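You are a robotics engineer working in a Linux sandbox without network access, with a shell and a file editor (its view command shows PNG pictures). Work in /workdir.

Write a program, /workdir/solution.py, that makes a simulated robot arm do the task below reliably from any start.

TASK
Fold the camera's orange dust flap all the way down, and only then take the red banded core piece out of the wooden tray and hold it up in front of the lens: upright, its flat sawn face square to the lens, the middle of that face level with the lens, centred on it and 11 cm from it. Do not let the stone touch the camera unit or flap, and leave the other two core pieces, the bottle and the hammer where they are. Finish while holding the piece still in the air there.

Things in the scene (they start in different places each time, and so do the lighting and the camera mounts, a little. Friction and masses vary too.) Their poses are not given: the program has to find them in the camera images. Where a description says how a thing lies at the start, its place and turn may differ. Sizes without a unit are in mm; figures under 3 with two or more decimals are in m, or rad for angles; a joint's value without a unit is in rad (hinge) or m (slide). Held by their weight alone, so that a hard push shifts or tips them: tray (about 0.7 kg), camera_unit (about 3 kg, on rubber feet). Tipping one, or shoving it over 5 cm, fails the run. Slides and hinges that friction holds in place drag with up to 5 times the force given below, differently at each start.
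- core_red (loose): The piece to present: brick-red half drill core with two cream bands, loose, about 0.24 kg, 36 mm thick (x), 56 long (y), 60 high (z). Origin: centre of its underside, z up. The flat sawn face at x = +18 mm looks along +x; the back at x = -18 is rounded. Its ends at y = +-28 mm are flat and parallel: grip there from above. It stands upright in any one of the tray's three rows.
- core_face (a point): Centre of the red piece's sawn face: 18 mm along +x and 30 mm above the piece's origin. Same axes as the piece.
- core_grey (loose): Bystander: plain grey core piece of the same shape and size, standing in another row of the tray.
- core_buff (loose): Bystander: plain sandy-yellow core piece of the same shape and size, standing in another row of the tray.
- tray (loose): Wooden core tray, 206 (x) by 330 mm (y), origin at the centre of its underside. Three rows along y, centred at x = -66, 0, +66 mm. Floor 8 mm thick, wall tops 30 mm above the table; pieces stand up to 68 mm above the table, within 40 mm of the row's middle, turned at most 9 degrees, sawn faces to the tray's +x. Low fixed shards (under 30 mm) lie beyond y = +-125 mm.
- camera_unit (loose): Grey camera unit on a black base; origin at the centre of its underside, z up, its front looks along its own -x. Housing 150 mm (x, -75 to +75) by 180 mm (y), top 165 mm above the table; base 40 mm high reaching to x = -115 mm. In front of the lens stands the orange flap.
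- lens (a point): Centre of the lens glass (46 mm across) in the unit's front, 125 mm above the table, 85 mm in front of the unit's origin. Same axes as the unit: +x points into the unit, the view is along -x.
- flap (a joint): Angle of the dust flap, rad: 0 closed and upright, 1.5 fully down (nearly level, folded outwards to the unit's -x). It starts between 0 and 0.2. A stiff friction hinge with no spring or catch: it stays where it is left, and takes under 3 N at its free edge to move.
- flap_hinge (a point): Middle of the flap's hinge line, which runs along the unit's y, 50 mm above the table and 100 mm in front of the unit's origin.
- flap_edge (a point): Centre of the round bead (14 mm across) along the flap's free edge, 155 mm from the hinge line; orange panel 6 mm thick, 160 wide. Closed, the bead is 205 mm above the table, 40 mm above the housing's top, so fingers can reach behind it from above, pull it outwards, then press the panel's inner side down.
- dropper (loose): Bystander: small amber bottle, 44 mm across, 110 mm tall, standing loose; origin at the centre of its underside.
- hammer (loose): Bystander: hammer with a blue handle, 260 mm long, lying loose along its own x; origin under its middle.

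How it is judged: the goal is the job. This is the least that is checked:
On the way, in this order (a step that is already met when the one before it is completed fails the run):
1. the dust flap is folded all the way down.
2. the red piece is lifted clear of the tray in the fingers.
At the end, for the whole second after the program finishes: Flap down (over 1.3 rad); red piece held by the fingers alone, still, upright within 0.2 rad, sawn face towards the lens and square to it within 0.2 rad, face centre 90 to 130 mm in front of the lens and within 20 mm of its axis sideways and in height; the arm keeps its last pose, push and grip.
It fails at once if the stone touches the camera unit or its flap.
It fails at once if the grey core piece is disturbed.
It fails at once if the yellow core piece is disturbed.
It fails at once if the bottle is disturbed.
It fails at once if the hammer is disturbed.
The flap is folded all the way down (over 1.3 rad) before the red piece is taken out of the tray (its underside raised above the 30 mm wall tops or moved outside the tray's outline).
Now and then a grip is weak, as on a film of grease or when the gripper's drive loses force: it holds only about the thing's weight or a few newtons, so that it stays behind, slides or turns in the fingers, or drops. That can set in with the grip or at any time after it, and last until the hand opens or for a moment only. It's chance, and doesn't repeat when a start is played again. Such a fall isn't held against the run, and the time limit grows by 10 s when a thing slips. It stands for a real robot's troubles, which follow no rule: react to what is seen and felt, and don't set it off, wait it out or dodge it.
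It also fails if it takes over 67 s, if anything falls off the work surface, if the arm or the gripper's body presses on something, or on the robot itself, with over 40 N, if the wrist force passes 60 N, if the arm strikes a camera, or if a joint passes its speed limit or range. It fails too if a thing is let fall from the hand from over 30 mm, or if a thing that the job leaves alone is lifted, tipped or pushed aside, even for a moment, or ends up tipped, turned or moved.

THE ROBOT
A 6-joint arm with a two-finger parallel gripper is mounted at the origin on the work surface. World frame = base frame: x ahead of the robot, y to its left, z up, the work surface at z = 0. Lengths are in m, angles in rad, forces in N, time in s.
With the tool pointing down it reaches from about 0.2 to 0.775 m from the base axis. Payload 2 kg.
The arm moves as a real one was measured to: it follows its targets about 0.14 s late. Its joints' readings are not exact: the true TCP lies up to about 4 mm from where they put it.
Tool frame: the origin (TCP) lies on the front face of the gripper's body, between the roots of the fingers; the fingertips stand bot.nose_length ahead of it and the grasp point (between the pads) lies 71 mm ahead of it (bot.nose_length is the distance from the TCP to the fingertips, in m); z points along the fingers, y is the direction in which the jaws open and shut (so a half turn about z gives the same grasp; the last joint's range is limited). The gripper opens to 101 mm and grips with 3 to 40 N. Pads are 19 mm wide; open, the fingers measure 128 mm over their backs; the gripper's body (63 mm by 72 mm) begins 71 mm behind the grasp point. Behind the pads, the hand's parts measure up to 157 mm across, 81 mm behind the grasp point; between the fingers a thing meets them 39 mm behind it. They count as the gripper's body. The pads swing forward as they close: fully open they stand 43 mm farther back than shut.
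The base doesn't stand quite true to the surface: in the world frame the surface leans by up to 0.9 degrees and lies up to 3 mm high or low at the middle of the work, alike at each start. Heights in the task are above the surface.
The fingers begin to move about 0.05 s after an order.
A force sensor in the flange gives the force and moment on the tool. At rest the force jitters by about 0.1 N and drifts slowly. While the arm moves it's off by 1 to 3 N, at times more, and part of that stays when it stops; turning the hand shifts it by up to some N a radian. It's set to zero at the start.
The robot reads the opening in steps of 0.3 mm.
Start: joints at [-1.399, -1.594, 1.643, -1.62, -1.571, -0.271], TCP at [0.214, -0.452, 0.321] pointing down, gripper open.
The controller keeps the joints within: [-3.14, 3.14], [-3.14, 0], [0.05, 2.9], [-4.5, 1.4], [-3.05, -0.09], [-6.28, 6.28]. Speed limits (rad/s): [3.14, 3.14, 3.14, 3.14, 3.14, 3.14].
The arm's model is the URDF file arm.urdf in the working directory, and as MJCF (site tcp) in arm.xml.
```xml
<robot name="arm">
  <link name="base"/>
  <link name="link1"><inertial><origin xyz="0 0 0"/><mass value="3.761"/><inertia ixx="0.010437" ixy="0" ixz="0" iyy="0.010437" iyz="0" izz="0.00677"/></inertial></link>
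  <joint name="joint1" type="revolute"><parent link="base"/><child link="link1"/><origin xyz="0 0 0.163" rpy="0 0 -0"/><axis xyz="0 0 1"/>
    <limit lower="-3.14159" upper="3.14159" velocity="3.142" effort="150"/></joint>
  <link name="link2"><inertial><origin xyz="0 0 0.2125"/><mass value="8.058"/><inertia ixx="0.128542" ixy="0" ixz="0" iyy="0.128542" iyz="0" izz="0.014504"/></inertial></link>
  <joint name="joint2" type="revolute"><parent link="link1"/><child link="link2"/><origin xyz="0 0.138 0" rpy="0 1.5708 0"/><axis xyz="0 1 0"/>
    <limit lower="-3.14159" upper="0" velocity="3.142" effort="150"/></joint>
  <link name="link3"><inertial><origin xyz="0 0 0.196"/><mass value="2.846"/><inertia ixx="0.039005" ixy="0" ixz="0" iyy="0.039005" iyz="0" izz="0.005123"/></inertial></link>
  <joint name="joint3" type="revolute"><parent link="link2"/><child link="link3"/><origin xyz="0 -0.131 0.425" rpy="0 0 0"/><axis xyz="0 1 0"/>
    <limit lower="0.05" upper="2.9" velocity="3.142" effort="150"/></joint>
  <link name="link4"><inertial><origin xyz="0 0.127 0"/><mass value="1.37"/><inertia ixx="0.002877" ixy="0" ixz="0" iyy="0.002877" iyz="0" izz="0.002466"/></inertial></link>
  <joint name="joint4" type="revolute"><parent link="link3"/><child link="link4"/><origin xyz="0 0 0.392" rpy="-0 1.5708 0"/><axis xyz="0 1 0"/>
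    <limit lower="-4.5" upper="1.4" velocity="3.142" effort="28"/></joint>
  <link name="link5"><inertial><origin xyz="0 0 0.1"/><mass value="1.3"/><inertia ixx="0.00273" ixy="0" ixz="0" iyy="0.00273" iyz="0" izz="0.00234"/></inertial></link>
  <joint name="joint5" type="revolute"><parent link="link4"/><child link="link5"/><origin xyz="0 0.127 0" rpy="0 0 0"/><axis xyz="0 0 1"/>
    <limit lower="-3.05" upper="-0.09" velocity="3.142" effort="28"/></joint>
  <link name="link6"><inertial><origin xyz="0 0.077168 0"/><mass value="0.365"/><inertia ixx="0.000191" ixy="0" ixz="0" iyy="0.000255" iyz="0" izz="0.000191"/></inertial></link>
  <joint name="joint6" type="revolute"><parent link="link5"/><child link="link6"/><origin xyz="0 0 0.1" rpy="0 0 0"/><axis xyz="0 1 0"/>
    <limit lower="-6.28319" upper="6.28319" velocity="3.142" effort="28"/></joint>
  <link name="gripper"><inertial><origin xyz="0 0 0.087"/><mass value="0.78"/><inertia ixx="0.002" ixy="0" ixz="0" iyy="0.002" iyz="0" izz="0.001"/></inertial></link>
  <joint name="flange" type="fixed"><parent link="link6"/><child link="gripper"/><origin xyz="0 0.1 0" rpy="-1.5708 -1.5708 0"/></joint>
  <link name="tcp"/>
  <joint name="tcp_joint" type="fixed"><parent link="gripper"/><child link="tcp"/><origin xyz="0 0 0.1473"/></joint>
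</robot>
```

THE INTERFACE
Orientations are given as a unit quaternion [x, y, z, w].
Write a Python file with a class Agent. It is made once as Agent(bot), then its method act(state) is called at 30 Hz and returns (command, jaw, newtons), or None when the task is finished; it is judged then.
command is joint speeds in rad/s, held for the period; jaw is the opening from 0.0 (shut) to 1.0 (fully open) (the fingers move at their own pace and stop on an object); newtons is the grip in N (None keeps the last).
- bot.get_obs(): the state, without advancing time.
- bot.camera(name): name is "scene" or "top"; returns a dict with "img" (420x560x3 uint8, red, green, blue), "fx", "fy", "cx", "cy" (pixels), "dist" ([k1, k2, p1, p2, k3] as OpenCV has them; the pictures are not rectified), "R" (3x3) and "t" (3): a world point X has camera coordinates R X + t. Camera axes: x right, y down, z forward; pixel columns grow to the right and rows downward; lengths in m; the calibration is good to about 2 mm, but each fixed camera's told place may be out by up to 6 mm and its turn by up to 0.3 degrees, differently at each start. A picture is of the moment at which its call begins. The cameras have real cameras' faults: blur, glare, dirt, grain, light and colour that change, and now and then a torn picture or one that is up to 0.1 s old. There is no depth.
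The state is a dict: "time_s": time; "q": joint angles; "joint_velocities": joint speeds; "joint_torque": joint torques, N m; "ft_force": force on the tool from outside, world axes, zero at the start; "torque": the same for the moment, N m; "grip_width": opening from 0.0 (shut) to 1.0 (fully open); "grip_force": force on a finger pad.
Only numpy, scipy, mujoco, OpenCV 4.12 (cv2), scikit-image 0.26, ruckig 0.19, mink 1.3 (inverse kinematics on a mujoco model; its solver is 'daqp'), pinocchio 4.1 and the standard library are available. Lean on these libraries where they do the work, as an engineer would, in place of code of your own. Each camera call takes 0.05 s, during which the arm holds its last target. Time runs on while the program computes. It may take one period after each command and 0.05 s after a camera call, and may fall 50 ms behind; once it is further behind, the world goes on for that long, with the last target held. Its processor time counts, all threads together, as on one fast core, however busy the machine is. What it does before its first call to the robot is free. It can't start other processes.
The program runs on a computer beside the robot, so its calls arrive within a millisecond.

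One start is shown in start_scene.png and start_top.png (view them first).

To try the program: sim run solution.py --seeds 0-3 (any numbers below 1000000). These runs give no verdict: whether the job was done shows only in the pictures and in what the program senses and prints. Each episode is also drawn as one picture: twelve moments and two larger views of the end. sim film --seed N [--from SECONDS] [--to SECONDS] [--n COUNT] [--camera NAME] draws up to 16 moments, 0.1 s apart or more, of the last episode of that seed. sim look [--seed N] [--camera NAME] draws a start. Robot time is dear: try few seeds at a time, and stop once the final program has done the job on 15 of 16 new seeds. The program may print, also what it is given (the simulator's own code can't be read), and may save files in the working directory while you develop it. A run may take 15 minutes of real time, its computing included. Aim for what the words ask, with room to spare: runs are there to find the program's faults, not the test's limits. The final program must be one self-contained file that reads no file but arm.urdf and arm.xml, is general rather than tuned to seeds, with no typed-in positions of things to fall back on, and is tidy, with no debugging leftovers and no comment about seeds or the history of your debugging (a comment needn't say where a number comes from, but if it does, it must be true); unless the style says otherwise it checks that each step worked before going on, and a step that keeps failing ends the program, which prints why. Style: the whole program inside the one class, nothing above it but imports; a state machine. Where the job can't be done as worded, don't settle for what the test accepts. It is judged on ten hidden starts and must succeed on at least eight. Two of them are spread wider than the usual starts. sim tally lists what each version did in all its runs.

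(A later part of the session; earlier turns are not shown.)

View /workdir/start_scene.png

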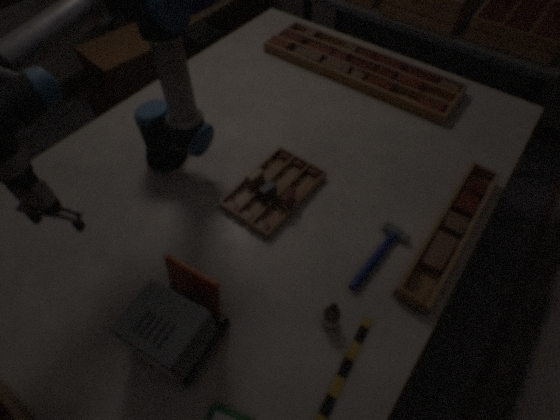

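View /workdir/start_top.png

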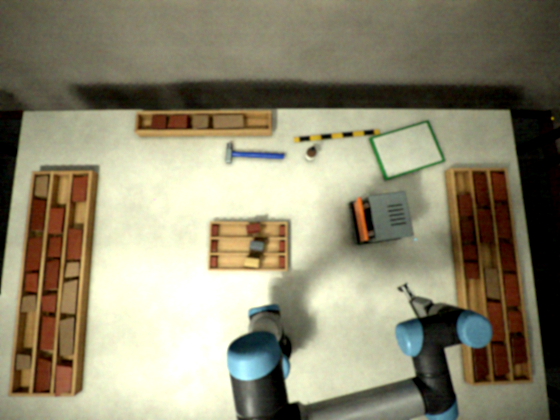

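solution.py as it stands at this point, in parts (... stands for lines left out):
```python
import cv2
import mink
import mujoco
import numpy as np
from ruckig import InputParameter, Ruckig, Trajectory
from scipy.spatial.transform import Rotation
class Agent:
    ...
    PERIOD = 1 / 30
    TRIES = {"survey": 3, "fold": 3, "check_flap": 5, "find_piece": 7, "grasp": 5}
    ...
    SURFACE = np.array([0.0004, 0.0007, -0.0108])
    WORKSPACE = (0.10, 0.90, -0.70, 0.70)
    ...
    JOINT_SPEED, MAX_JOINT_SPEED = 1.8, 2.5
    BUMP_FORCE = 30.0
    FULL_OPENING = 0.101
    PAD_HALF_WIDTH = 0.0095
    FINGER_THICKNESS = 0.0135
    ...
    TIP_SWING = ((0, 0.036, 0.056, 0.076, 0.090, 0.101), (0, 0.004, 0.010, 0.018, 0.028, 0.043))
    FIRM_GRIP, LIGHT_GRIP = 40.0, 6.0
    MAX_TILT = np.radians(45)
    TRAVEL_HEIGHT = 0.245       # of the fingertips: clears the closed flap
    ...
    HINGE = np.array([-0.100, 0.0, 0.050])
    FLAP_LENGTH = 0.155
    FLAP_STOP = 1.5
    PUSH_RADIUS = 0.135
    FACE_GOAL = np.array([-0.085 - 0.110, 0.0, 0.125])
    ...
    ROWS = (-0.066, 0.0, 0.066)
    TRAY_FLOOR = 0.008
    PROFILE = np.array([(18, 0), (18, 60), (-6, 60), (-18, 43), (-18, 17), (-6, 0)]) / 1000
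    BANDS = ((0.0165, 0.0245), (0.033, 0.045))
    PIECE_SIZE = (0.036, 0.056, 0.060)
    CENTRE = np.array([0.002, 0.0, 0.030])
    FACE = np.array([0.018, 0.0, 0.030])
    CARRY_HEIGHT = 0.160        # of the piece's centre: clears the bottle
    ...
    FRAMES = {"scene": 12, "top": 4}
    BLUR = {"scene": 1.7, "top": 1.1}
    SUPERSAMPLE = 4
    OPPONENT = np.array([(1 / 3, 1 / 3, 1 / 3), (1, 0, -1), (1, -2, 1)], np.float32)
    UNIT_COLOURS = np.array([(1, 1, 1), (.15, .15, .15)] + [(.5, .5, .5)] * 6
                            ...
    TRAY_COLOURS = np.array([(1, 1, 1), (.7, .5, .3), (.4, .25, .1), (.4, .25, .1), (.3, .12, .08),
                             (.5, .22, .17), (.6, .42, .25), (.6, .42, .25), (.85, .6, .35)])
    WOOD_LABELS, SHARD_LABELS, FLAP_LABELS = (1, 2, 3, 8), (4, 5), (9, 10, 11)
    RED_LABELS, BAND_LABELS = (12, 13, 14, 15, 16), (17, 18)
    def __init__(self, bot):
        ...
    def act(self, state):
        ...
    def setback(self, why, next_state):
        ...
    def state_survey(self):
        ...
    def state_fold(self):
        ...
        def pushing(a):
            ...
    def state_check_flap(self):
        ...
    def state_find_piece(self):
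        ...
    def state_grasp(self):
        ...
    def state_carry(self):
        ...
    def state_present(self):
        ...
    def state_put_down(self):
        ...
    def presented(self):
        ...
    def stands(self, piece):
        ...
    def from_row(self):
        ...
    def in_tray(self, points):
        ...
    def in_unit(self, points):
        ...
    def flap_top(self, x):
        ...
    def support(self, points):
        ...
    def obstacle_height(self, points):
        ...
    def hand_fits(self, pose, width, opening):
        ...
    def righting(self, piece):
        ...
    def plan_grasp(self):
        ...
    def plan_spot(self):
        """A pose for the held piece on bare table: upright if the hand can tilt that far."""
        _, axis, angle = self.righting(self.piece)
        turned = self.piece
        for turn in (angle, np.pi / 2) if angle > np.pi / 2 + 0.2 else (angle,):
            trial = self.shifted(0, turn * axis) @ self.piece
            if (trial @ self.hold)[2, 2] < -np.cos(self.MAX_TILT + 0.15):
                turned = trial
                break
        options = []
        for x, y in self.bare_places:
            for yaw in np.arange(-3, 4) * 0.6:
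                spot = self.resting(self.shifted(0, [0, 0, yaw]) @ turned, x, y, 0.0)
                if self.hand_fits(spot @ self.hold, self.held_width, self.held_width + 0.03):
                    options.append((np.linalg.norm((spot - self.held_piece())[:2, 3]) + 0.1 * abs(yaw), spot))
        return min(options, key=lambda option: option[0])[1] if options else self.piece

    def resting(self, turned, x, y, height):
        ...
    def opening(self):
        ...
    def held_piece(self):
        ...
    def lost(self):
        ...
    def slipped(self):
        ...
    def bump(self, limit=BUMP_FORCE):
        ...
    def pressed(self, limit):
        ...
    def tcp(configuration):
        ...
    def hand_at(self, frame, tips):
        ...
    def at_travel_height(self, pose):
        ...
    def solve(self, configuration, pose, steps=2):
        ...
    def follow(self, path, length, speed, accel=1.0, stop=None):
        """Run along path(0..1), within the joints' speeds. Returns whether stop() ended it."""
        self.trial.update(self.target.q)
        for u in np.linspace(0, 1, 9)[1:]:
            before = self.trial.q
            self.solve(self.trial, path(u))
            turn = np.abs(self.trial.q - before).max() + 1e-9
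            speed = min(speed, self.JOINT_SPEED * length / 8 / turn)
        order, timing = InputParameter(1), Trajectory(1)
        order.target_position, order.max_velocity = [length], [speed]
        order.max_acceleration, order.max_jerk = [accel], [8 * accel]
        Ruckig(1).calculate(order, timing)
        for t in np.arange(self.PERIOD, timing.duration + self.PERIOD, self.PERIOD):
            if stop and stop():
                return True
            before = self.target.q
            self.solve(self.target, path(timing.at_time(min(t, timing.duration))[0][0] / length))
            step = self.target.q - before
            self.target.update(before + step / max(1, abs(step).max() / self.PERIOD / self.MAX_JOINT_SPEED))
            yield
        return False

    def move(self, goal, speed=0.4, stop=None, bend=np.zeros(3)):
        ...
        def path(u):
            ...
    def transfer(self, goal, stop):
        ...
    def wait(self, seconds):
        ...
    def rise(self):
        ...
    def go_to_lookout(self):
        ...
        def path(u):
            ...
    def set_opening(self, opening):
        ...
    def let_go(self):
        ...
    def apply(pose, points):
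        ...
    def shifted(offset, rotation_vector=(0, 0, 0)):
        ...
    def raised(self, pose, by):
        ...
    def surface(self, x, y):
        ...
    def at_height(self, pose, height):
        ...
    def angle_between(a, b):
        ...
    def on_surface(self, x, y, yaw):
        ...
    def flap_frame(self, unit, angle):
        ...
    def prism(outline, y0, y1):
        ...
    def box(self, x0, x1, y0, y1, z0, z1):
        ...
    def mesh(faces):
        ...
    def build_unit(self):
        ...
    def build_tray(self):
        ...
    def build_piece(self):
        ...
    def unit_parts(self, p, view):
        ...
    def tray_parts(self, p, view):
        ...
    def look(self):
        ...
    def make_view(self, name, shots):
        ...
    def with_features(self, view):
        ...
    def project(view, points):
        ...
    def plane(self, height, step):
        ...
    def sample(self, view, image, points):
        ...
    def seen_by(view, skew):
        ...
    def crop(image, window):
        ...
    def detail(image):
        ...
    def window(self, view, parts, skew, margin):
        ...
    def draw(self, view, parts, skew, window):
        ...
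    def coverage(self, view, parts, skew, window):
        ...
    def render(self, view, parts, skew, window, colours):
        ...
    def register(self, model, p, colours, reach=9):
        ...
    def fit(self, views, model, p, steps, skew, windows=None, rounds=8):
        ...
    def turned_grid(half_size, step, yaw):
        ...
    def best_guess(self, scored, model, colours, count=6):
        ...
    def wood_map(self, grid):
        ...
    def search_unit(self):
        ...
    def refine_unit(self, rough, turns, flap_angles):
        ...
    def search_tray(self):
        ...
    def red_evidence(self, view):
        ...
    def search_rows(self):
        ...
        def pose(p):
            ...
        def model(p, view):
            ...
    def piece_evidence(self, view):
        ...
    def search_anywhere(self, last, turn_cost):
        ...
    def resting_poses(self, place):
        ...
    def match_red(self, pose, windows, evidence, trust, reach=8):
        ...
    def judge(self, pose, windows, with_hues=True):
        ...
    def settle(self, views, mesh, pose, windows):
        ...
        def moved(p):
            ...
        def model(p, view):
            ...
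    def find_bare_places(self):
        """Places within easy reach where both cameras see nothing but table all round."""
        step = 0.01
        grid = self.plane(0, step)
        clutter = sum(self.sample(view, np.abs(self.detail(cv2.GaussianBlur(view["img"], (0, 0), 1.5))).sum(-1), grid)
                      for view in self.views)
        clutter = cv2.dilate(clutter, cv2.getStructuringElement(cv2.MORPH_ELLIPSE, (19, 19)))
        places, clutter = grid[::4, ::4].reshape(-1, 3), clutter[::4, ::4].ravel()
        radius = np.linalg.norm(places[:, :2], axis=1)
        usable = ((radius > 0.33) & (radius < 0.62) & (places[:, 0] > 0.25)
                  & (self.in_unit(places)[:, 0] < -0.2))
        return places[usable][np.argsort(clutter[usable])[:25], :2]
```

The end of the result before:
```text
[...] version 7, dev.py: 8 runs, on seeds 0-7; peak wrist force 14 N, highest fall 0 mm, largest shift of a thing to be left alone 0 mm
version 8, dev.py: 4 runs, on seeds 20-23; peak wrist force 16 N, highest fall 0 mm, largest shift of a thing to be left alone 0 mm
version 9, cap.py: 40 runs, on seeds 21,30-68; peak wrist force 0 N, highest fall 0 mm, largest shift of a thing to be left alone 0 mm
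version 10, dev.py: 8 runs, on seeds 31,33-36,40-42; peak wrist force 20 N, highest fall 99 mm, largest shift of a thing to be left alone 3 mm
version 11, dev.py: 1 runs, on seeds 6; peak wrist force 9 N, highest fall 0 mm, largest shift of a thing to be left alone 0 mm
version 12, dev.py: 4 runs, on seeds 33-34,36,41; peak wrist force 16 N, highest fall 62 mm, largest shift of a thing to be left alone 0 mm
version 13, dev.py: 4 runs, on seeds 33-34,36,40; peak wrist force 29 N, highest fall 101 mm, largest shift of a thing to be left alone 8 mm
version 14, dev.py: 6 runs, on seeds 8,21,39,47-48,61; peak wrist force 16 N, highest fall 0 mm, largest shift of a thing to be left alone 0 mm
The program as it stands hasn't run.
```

```bash
cd /workdir && python - <<'E'
s=open('solution.py').read()
def rep(a,b):
    global s
    assert s.count(a)==1,a
    s=s.replace(a,b)
rep('''        clutter = sum(self.sample(view, np.abs(self.detail(cv2.GaussianBlur(view["img"], (0, 0), 1.5))).sum(-1), grid)
                      for view in self.views)
''','''        clutter = 0
        for view in self.views:
            edges = np.abs(self.detail(cv2.GaussianBlur(view["img"], (0, 0), 1.5))).sum(-1)
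            clutter = clutter + self.sample(view, edges, grid)
''')
rep('''                    options.append((np.linalg.norm((spot - self.held_piece())[:2, 3]) + 0.1 * abs(yaw), spot))
''','''                    distance = np.linalg.norm((spot - self.held_piece())[:2, 3])
                    options.append((distance + 0.1 * abs(yaw), spot))
''')
rep('''            self.target.update(before + step / max(1, abs(step).max() / self.PERIOD / self.MAX_JOINT_SPEED))
''','''            excess = abs(step).max() / self.PERIOD / self.MAX_JOINT_SPEED
            self.target.update(before + step / max(1, excess))
''')
open('solution.py','w').write(s)
E
awk 'length>104{print FILENAME":"FNR": "length}' solution.py; python -m pyflakes solution.py 2>/dev/null; for n in $(grep -oE '^    [A-Z_, ]+ =' solution.py | tr -d '=,' ); do c=$(grep -c "\b$n\b" solution.py); [ $c -lt 2 ] && echo unused $n; done; for n in $(grep -oP '    def \K\w+' solution.py); do c=$(grep -c "\b$n\b" solution.py); [ $c -lt 2 ] && echo unusedfn $n; done
(cat solution.py; echo "import collections; WHEN=collections.defaultdict(lambda:0.45)"; cat drop.txt; echo "RUN='h'"; cat hook.txt) > dev.py; sim run dev.py --seeds 34 | grep -v '^  printed'
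(cat solution.py; echo "import collections; WHEN=collections.defaultdict(lambda:1.7)"; cat drop.txt; echo "RUN='h'"; cat hook.txt) > dev.py; sim run dev.py --seeds 40-41 | grep -v '^  printed'
```

```text
solution.py:309: 106
solution.py:333: 105
solution.py:370: 105
solution.py:471: 105
unusedfn __init__
unusedfn act
unusedfn state_survey
unusedfn state_fold
unusedfn state_check_flap
unusedfn state_find_piece
unusedfn state_grasp
unusedfn state_carry
unusedfn state_present
unusedfn state_put_down
seed 34: ran (32.49 s, 1.56 s of it while the program computed)
  peaks (forces smoothed over 0.04 s; joint_speed as a share of its limit): {'wrist_N': 16.03, 'joint_speed': 0.45}
    log h_399381
    0.0 survey [ 0.4   -0.382 -1.489  0.087] [ 0.001 -0.002]
    10.8 check_flap [ 0.401 -0.384 -1.473  1.5  ] [ 0.002 -0.003]
    drop at 17.525
    17.1 grasp [0.504 0.162 0.014] [0.498 0.191 0.007] up [ 0.    -0.011  1.   ] w 55.6 tilt 0.01 -> carry
    17.6 s, carry: the piece slipped
    18.8 s, put_down: the piece fell from the fingers
    18.8 put_down [0.5   0.192 0.33 ]
    27.4 grasp [0.504 0.163 0.015] [0.479 0.202 0.007] up [0. 0. 1.] w 55.6 tilt 0.00 -> carry
    Done.
    width 55.6-55.6 force 39.2-41.8 Fz end -2.8
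seed 34 drawn, picture: /workdir/pics/film_112_34.png
1 run
seed 40: ran (31.17 s, 4.83 s of it while the program computed)
  peaks (forces smoothed over 0.04 s; joint_speed as a share of its limit): {'wrist_N': 12.98, 'joint_speed': 0.48}
    log h_535459
    0.0 survey [ 0.535 -0.46  -1.818  0.124] [-0.004 -0.005]
    11.4 check_flap [ 0.535 -0.462 -1.812  1.5  ] [-0.005 -0.005]
    drop at 19.275
    17.6 grasp [0.504 0.095 0.05 ] [0.498 0.07  0.008] up [-0.    -0.011  1.   ] w 55.4 tilt 0.01 -> carry
    19.4 s, carry: the piece slipped
    20.4 s, put_down: the piece fell from the fingers
    20.4 put_down [ 0.524 -0.091  0.333]
    21.9 s, grasp: there is no room for the fingers at the piece
    21.9 s, grasp: there is no room for the fingers at the piece
    21.9 s, grasp: there is no room for the fingers at the piece
    21.9 s, grasp: there is no room for the fingers at the piece
    Giving up: there is no room for the fingers at the piece.
    width 55.4-55.4 force 41.3-41.9 Fz end -0.3
seed 41: ran (51.52 s, 3.48 s of it while the program computed)
  peaks (forces smoothed over 0.04 s; joint_speed as a share of its limit): {'wrist_N': 14.6, 'joint_speed': 0.46}
    log h_532299
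    0.0 survey [ 0.532 -0.299 -1.386  0.167] [-0.001 -0.001]
    11.2 check_flap [ 0.533 -0.301 -1.391  1.5  ] [-0.001 -0.   ]
    drop at 19.099999999999998
    17.4 grasp [ 0.538  0.131 -0.078] [0.471 0.175 0.007] up [ 0.002 -0.011  1.   ] w 55.6 tilt 0.01 -> carry
    19.2 s, carry: the piece slipped
    20.2 s, put_down: the piece fell from the fingers
    20.2 put_down [0.476 0.007 0.332]
    21.8 s, grasp: there is no room for the fingers at the piece
    29.9 s, grasp: the fingers did not close squarely on the piece
    29.9 grasp [ 0.538  0.131 -0.079] [ 0.462 -0.126  0.078] up [-1.  0.  0.] w -0.0 tilt 0.00 -> find_piece
    38.2 s, grasp: the fingers did not close squarely on the piece
    38.2 grasp [ 0.538  0.131 -0.078] [ 0.451 -0.062  0.081] up [-1.  0.  0.] w -0.0 tilt 0.00 -> find_piece
    47.4 s, grasp: the fingers did not close squarely on the piece
    47.4 grasp [ 0.538  0.131 -0.079] [ 0.441 -0.081  0.063] up [0. 0. 1.] w 39.6 tilt 0.00 -> find_piece
    Giving up: the fingers did not close squarely on the piece.
    width 55.4-55.6 force 41.0-41.7 Fz end -0.0
seed 40 drawn, picture: /workdir/pics/film_114_40.png
seed 41 drawn, picture: /workdir/pics/film_114_41.png
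2 run
```

View /workdir/pics/film_114_40.png

View /workdir/pics/film_114_41.png

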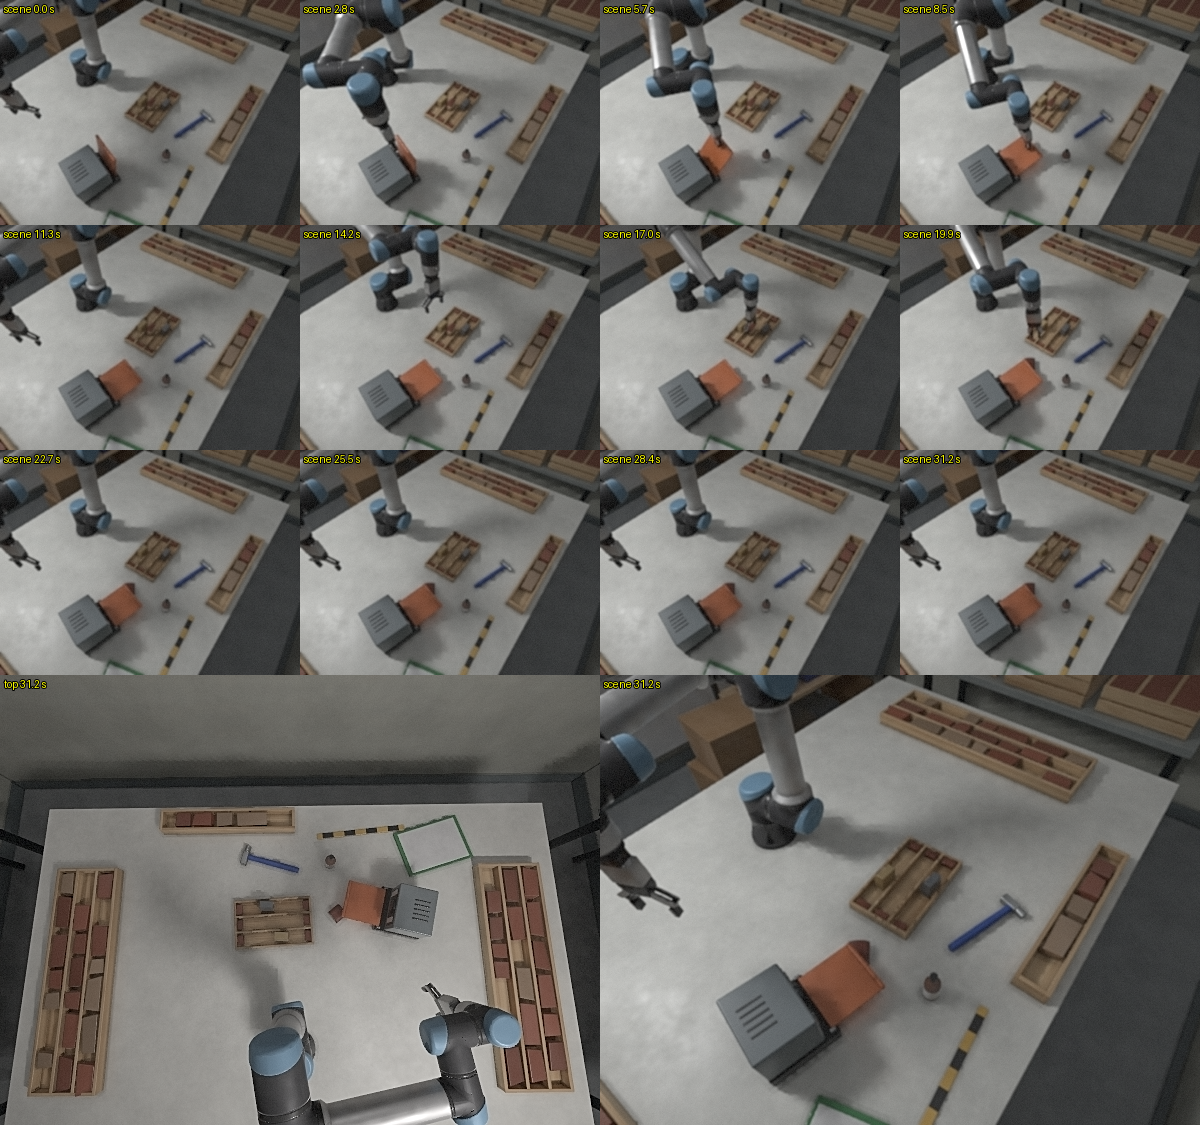

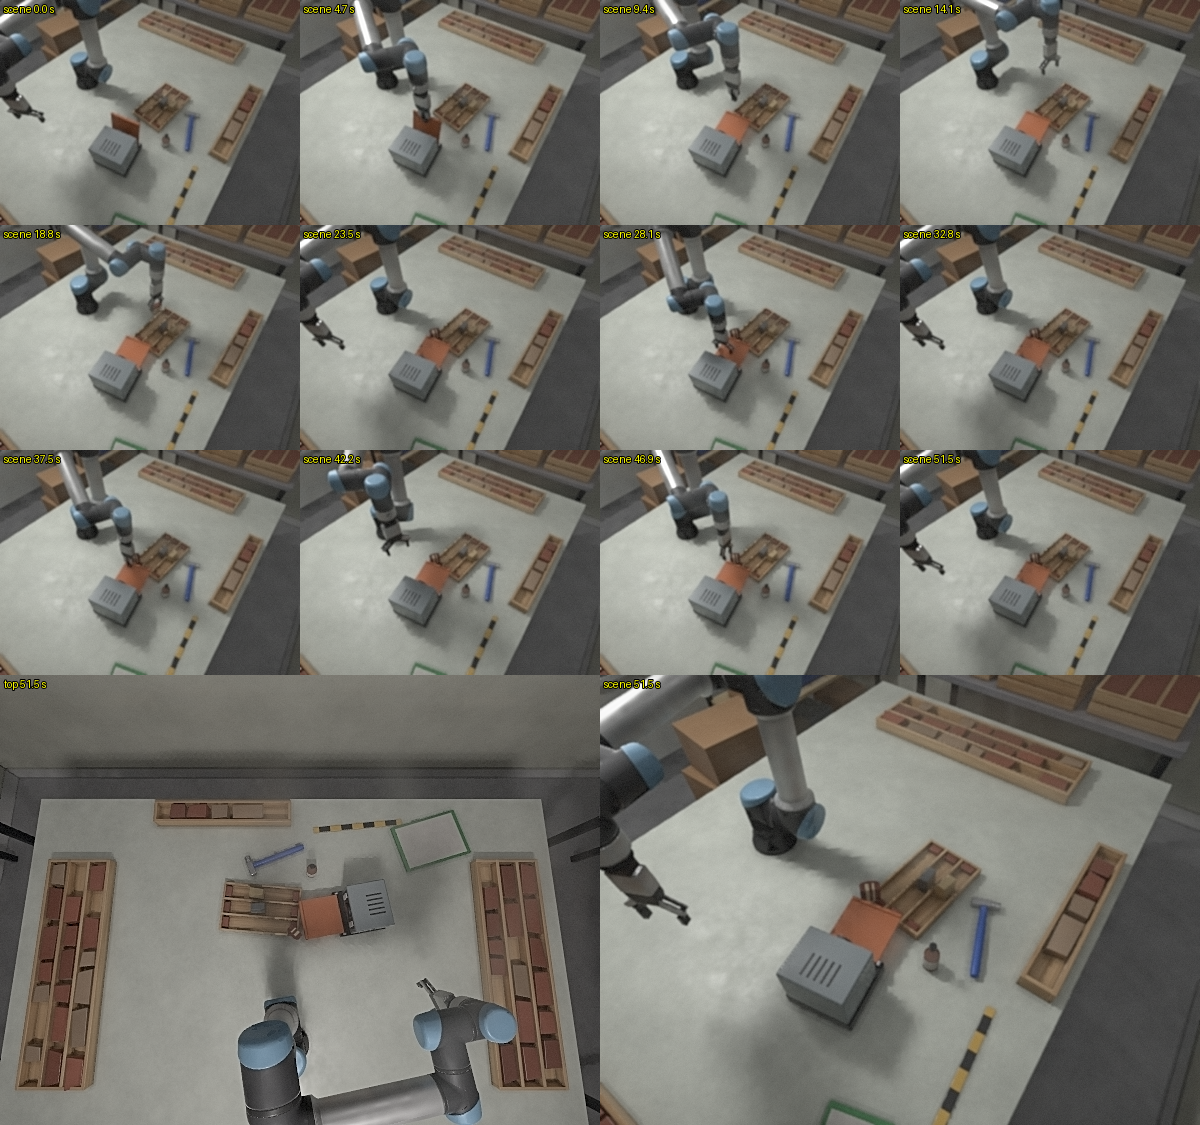

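```bash
cd /workdir && cat ta.py; cat tb.py; ls logs/*.pics | head -60
```

```text
import os;os.environ['OMP_NUM_THREADS']=os.environ['OPENBLAS_NUM_THREADS']='1'
from inh import *;import time
from multiprocessing import Pool
np.set_printoptions(precision=2,suppress=True,linewidth=220)
def one(f):
    P=pickle.load(open(f,'rb'));L=pickle.load(open(f[:-4]+'log','rb'));l=[l for l in L if l['tag'] in('carry','put_down') and abs(l['grip_width']*101-56)>3][0]
    p=P[5];last=l['tcp']@np.linalg.inv(p['hold']);s.views=[getview(q) for q in P[4:6]];s.unit,s.unit_skew=p['unit'],p['unit_skew'];s.tray,s.tray_skew,g=s.search_tray()
    t=time.process_time();R=s.search_anywhere(last,.1);t=time.process_time()-t
    txt=f'{f} {t:.1f} up {R[2,:3]} z {R[:3,2]}'
    s.piece=R;s.red_row=min(s.ROWS,key=lambda x:abs(x-s.in_tray(p['piece'][:3,3])[0]));s.target.update(L[0]['q']);g=s.plan_grasp()
    txt+=f'   grasp {None if g is None else (g[0][:3,2],g[1:],(np.linalg.inv(R)@g[0])[:3,3]*1000)}'
    return txt,[overlay(v,[(s.piece_mesh,R)],s.tray_skew,300,10) for v in s.views]
R=Pool(4).map(one,sorted(glob.glob('logs/[de]_*.pics')))
for r in R:print(r[0])
sheet(sum([r[1] for r in R],[]),'b.png',6)
import os;os.environ['OMP_NUM_THREADS']=os.environ['OPENBLAS_NUM_THREADS']='1'
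from inh import *;from view import load
from multiprocessing import Pool
np.set_printoptions(precision=2,suppress=True,linewidth=220)
res=pickle.load(open('res2.pkl','rb'))
def one(i):
    d=load(i);s.views=[s.make_view(c,d[c][:12]) for c in('scene','top')];s.unit,s.unit_skew,s.tray,s.tray_skew,P=res[i]
    s.support=lambda p:np.where((abs(s.in_tray(p))[...,:2]<[.103,.165]).all(-1),.008,0)
    s.flap_top=lambda x:0*x+.06
    pe=type(s).piece_evidence
    def f(v):
        e,t=s.red_evidence(v);parts=s.unit_parts(s.unit,v);w=s.window(v,parts,s.unit_skew,8);s.crop(e,w)[:]*=s.coverage(v,parts,s.unit_skew,w)[...,0]>.99;return e,t
    s.piece_evidence=f
    R=s.search_anywhere(s.raised(P,.03),.1)
    return i,R,P
for i,R,P in Pool(4).map(one,res):
    if s.angle_between(R,P)>.2 or np.linalg.norm((R-P)[:3,3])>.006: print(i,'%.2f'%s.angle_between(R,P),(R-P)[:3,3]*1000,R[2,:3])
logs/a_409295.pics
logs/a_462422.pics
logs/a_469314.pics
logs/a_499464.pics
logs/a_526376.pics
logs/a_527322.pics
logs/a_547455.pics
logs/a_597332.pics
logs/c_406492.pics
logs/c_530459.pics
logs/c_533333.pics
logs/d_399381.pics
logs/d_421486.pics
logs/d_434442.pics
logs/d_531298.pics
logs/d_535459.pics
logs/d_538470.pics
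logs/d_560333.pics
logs/d_595403.pics
logs/e_399381.pics
logs/e_421486.pics
logs/e_531298.pics
logs/e_560333.pics
logs/f_399381.pics
logs/f_421486.pics
logs/f_535459.pics
logs/f_560333.pics
logs/g_419402.pics
logs/g_423340.pics
logs/g_464354.pics
logs/g_495495.pics
logs/g_519352.pics
logs/g_648270.pics
logs/h_399381.pics
logs/h_532299.pics
logs/h_535459.pics
logs/s_469314.pics
```

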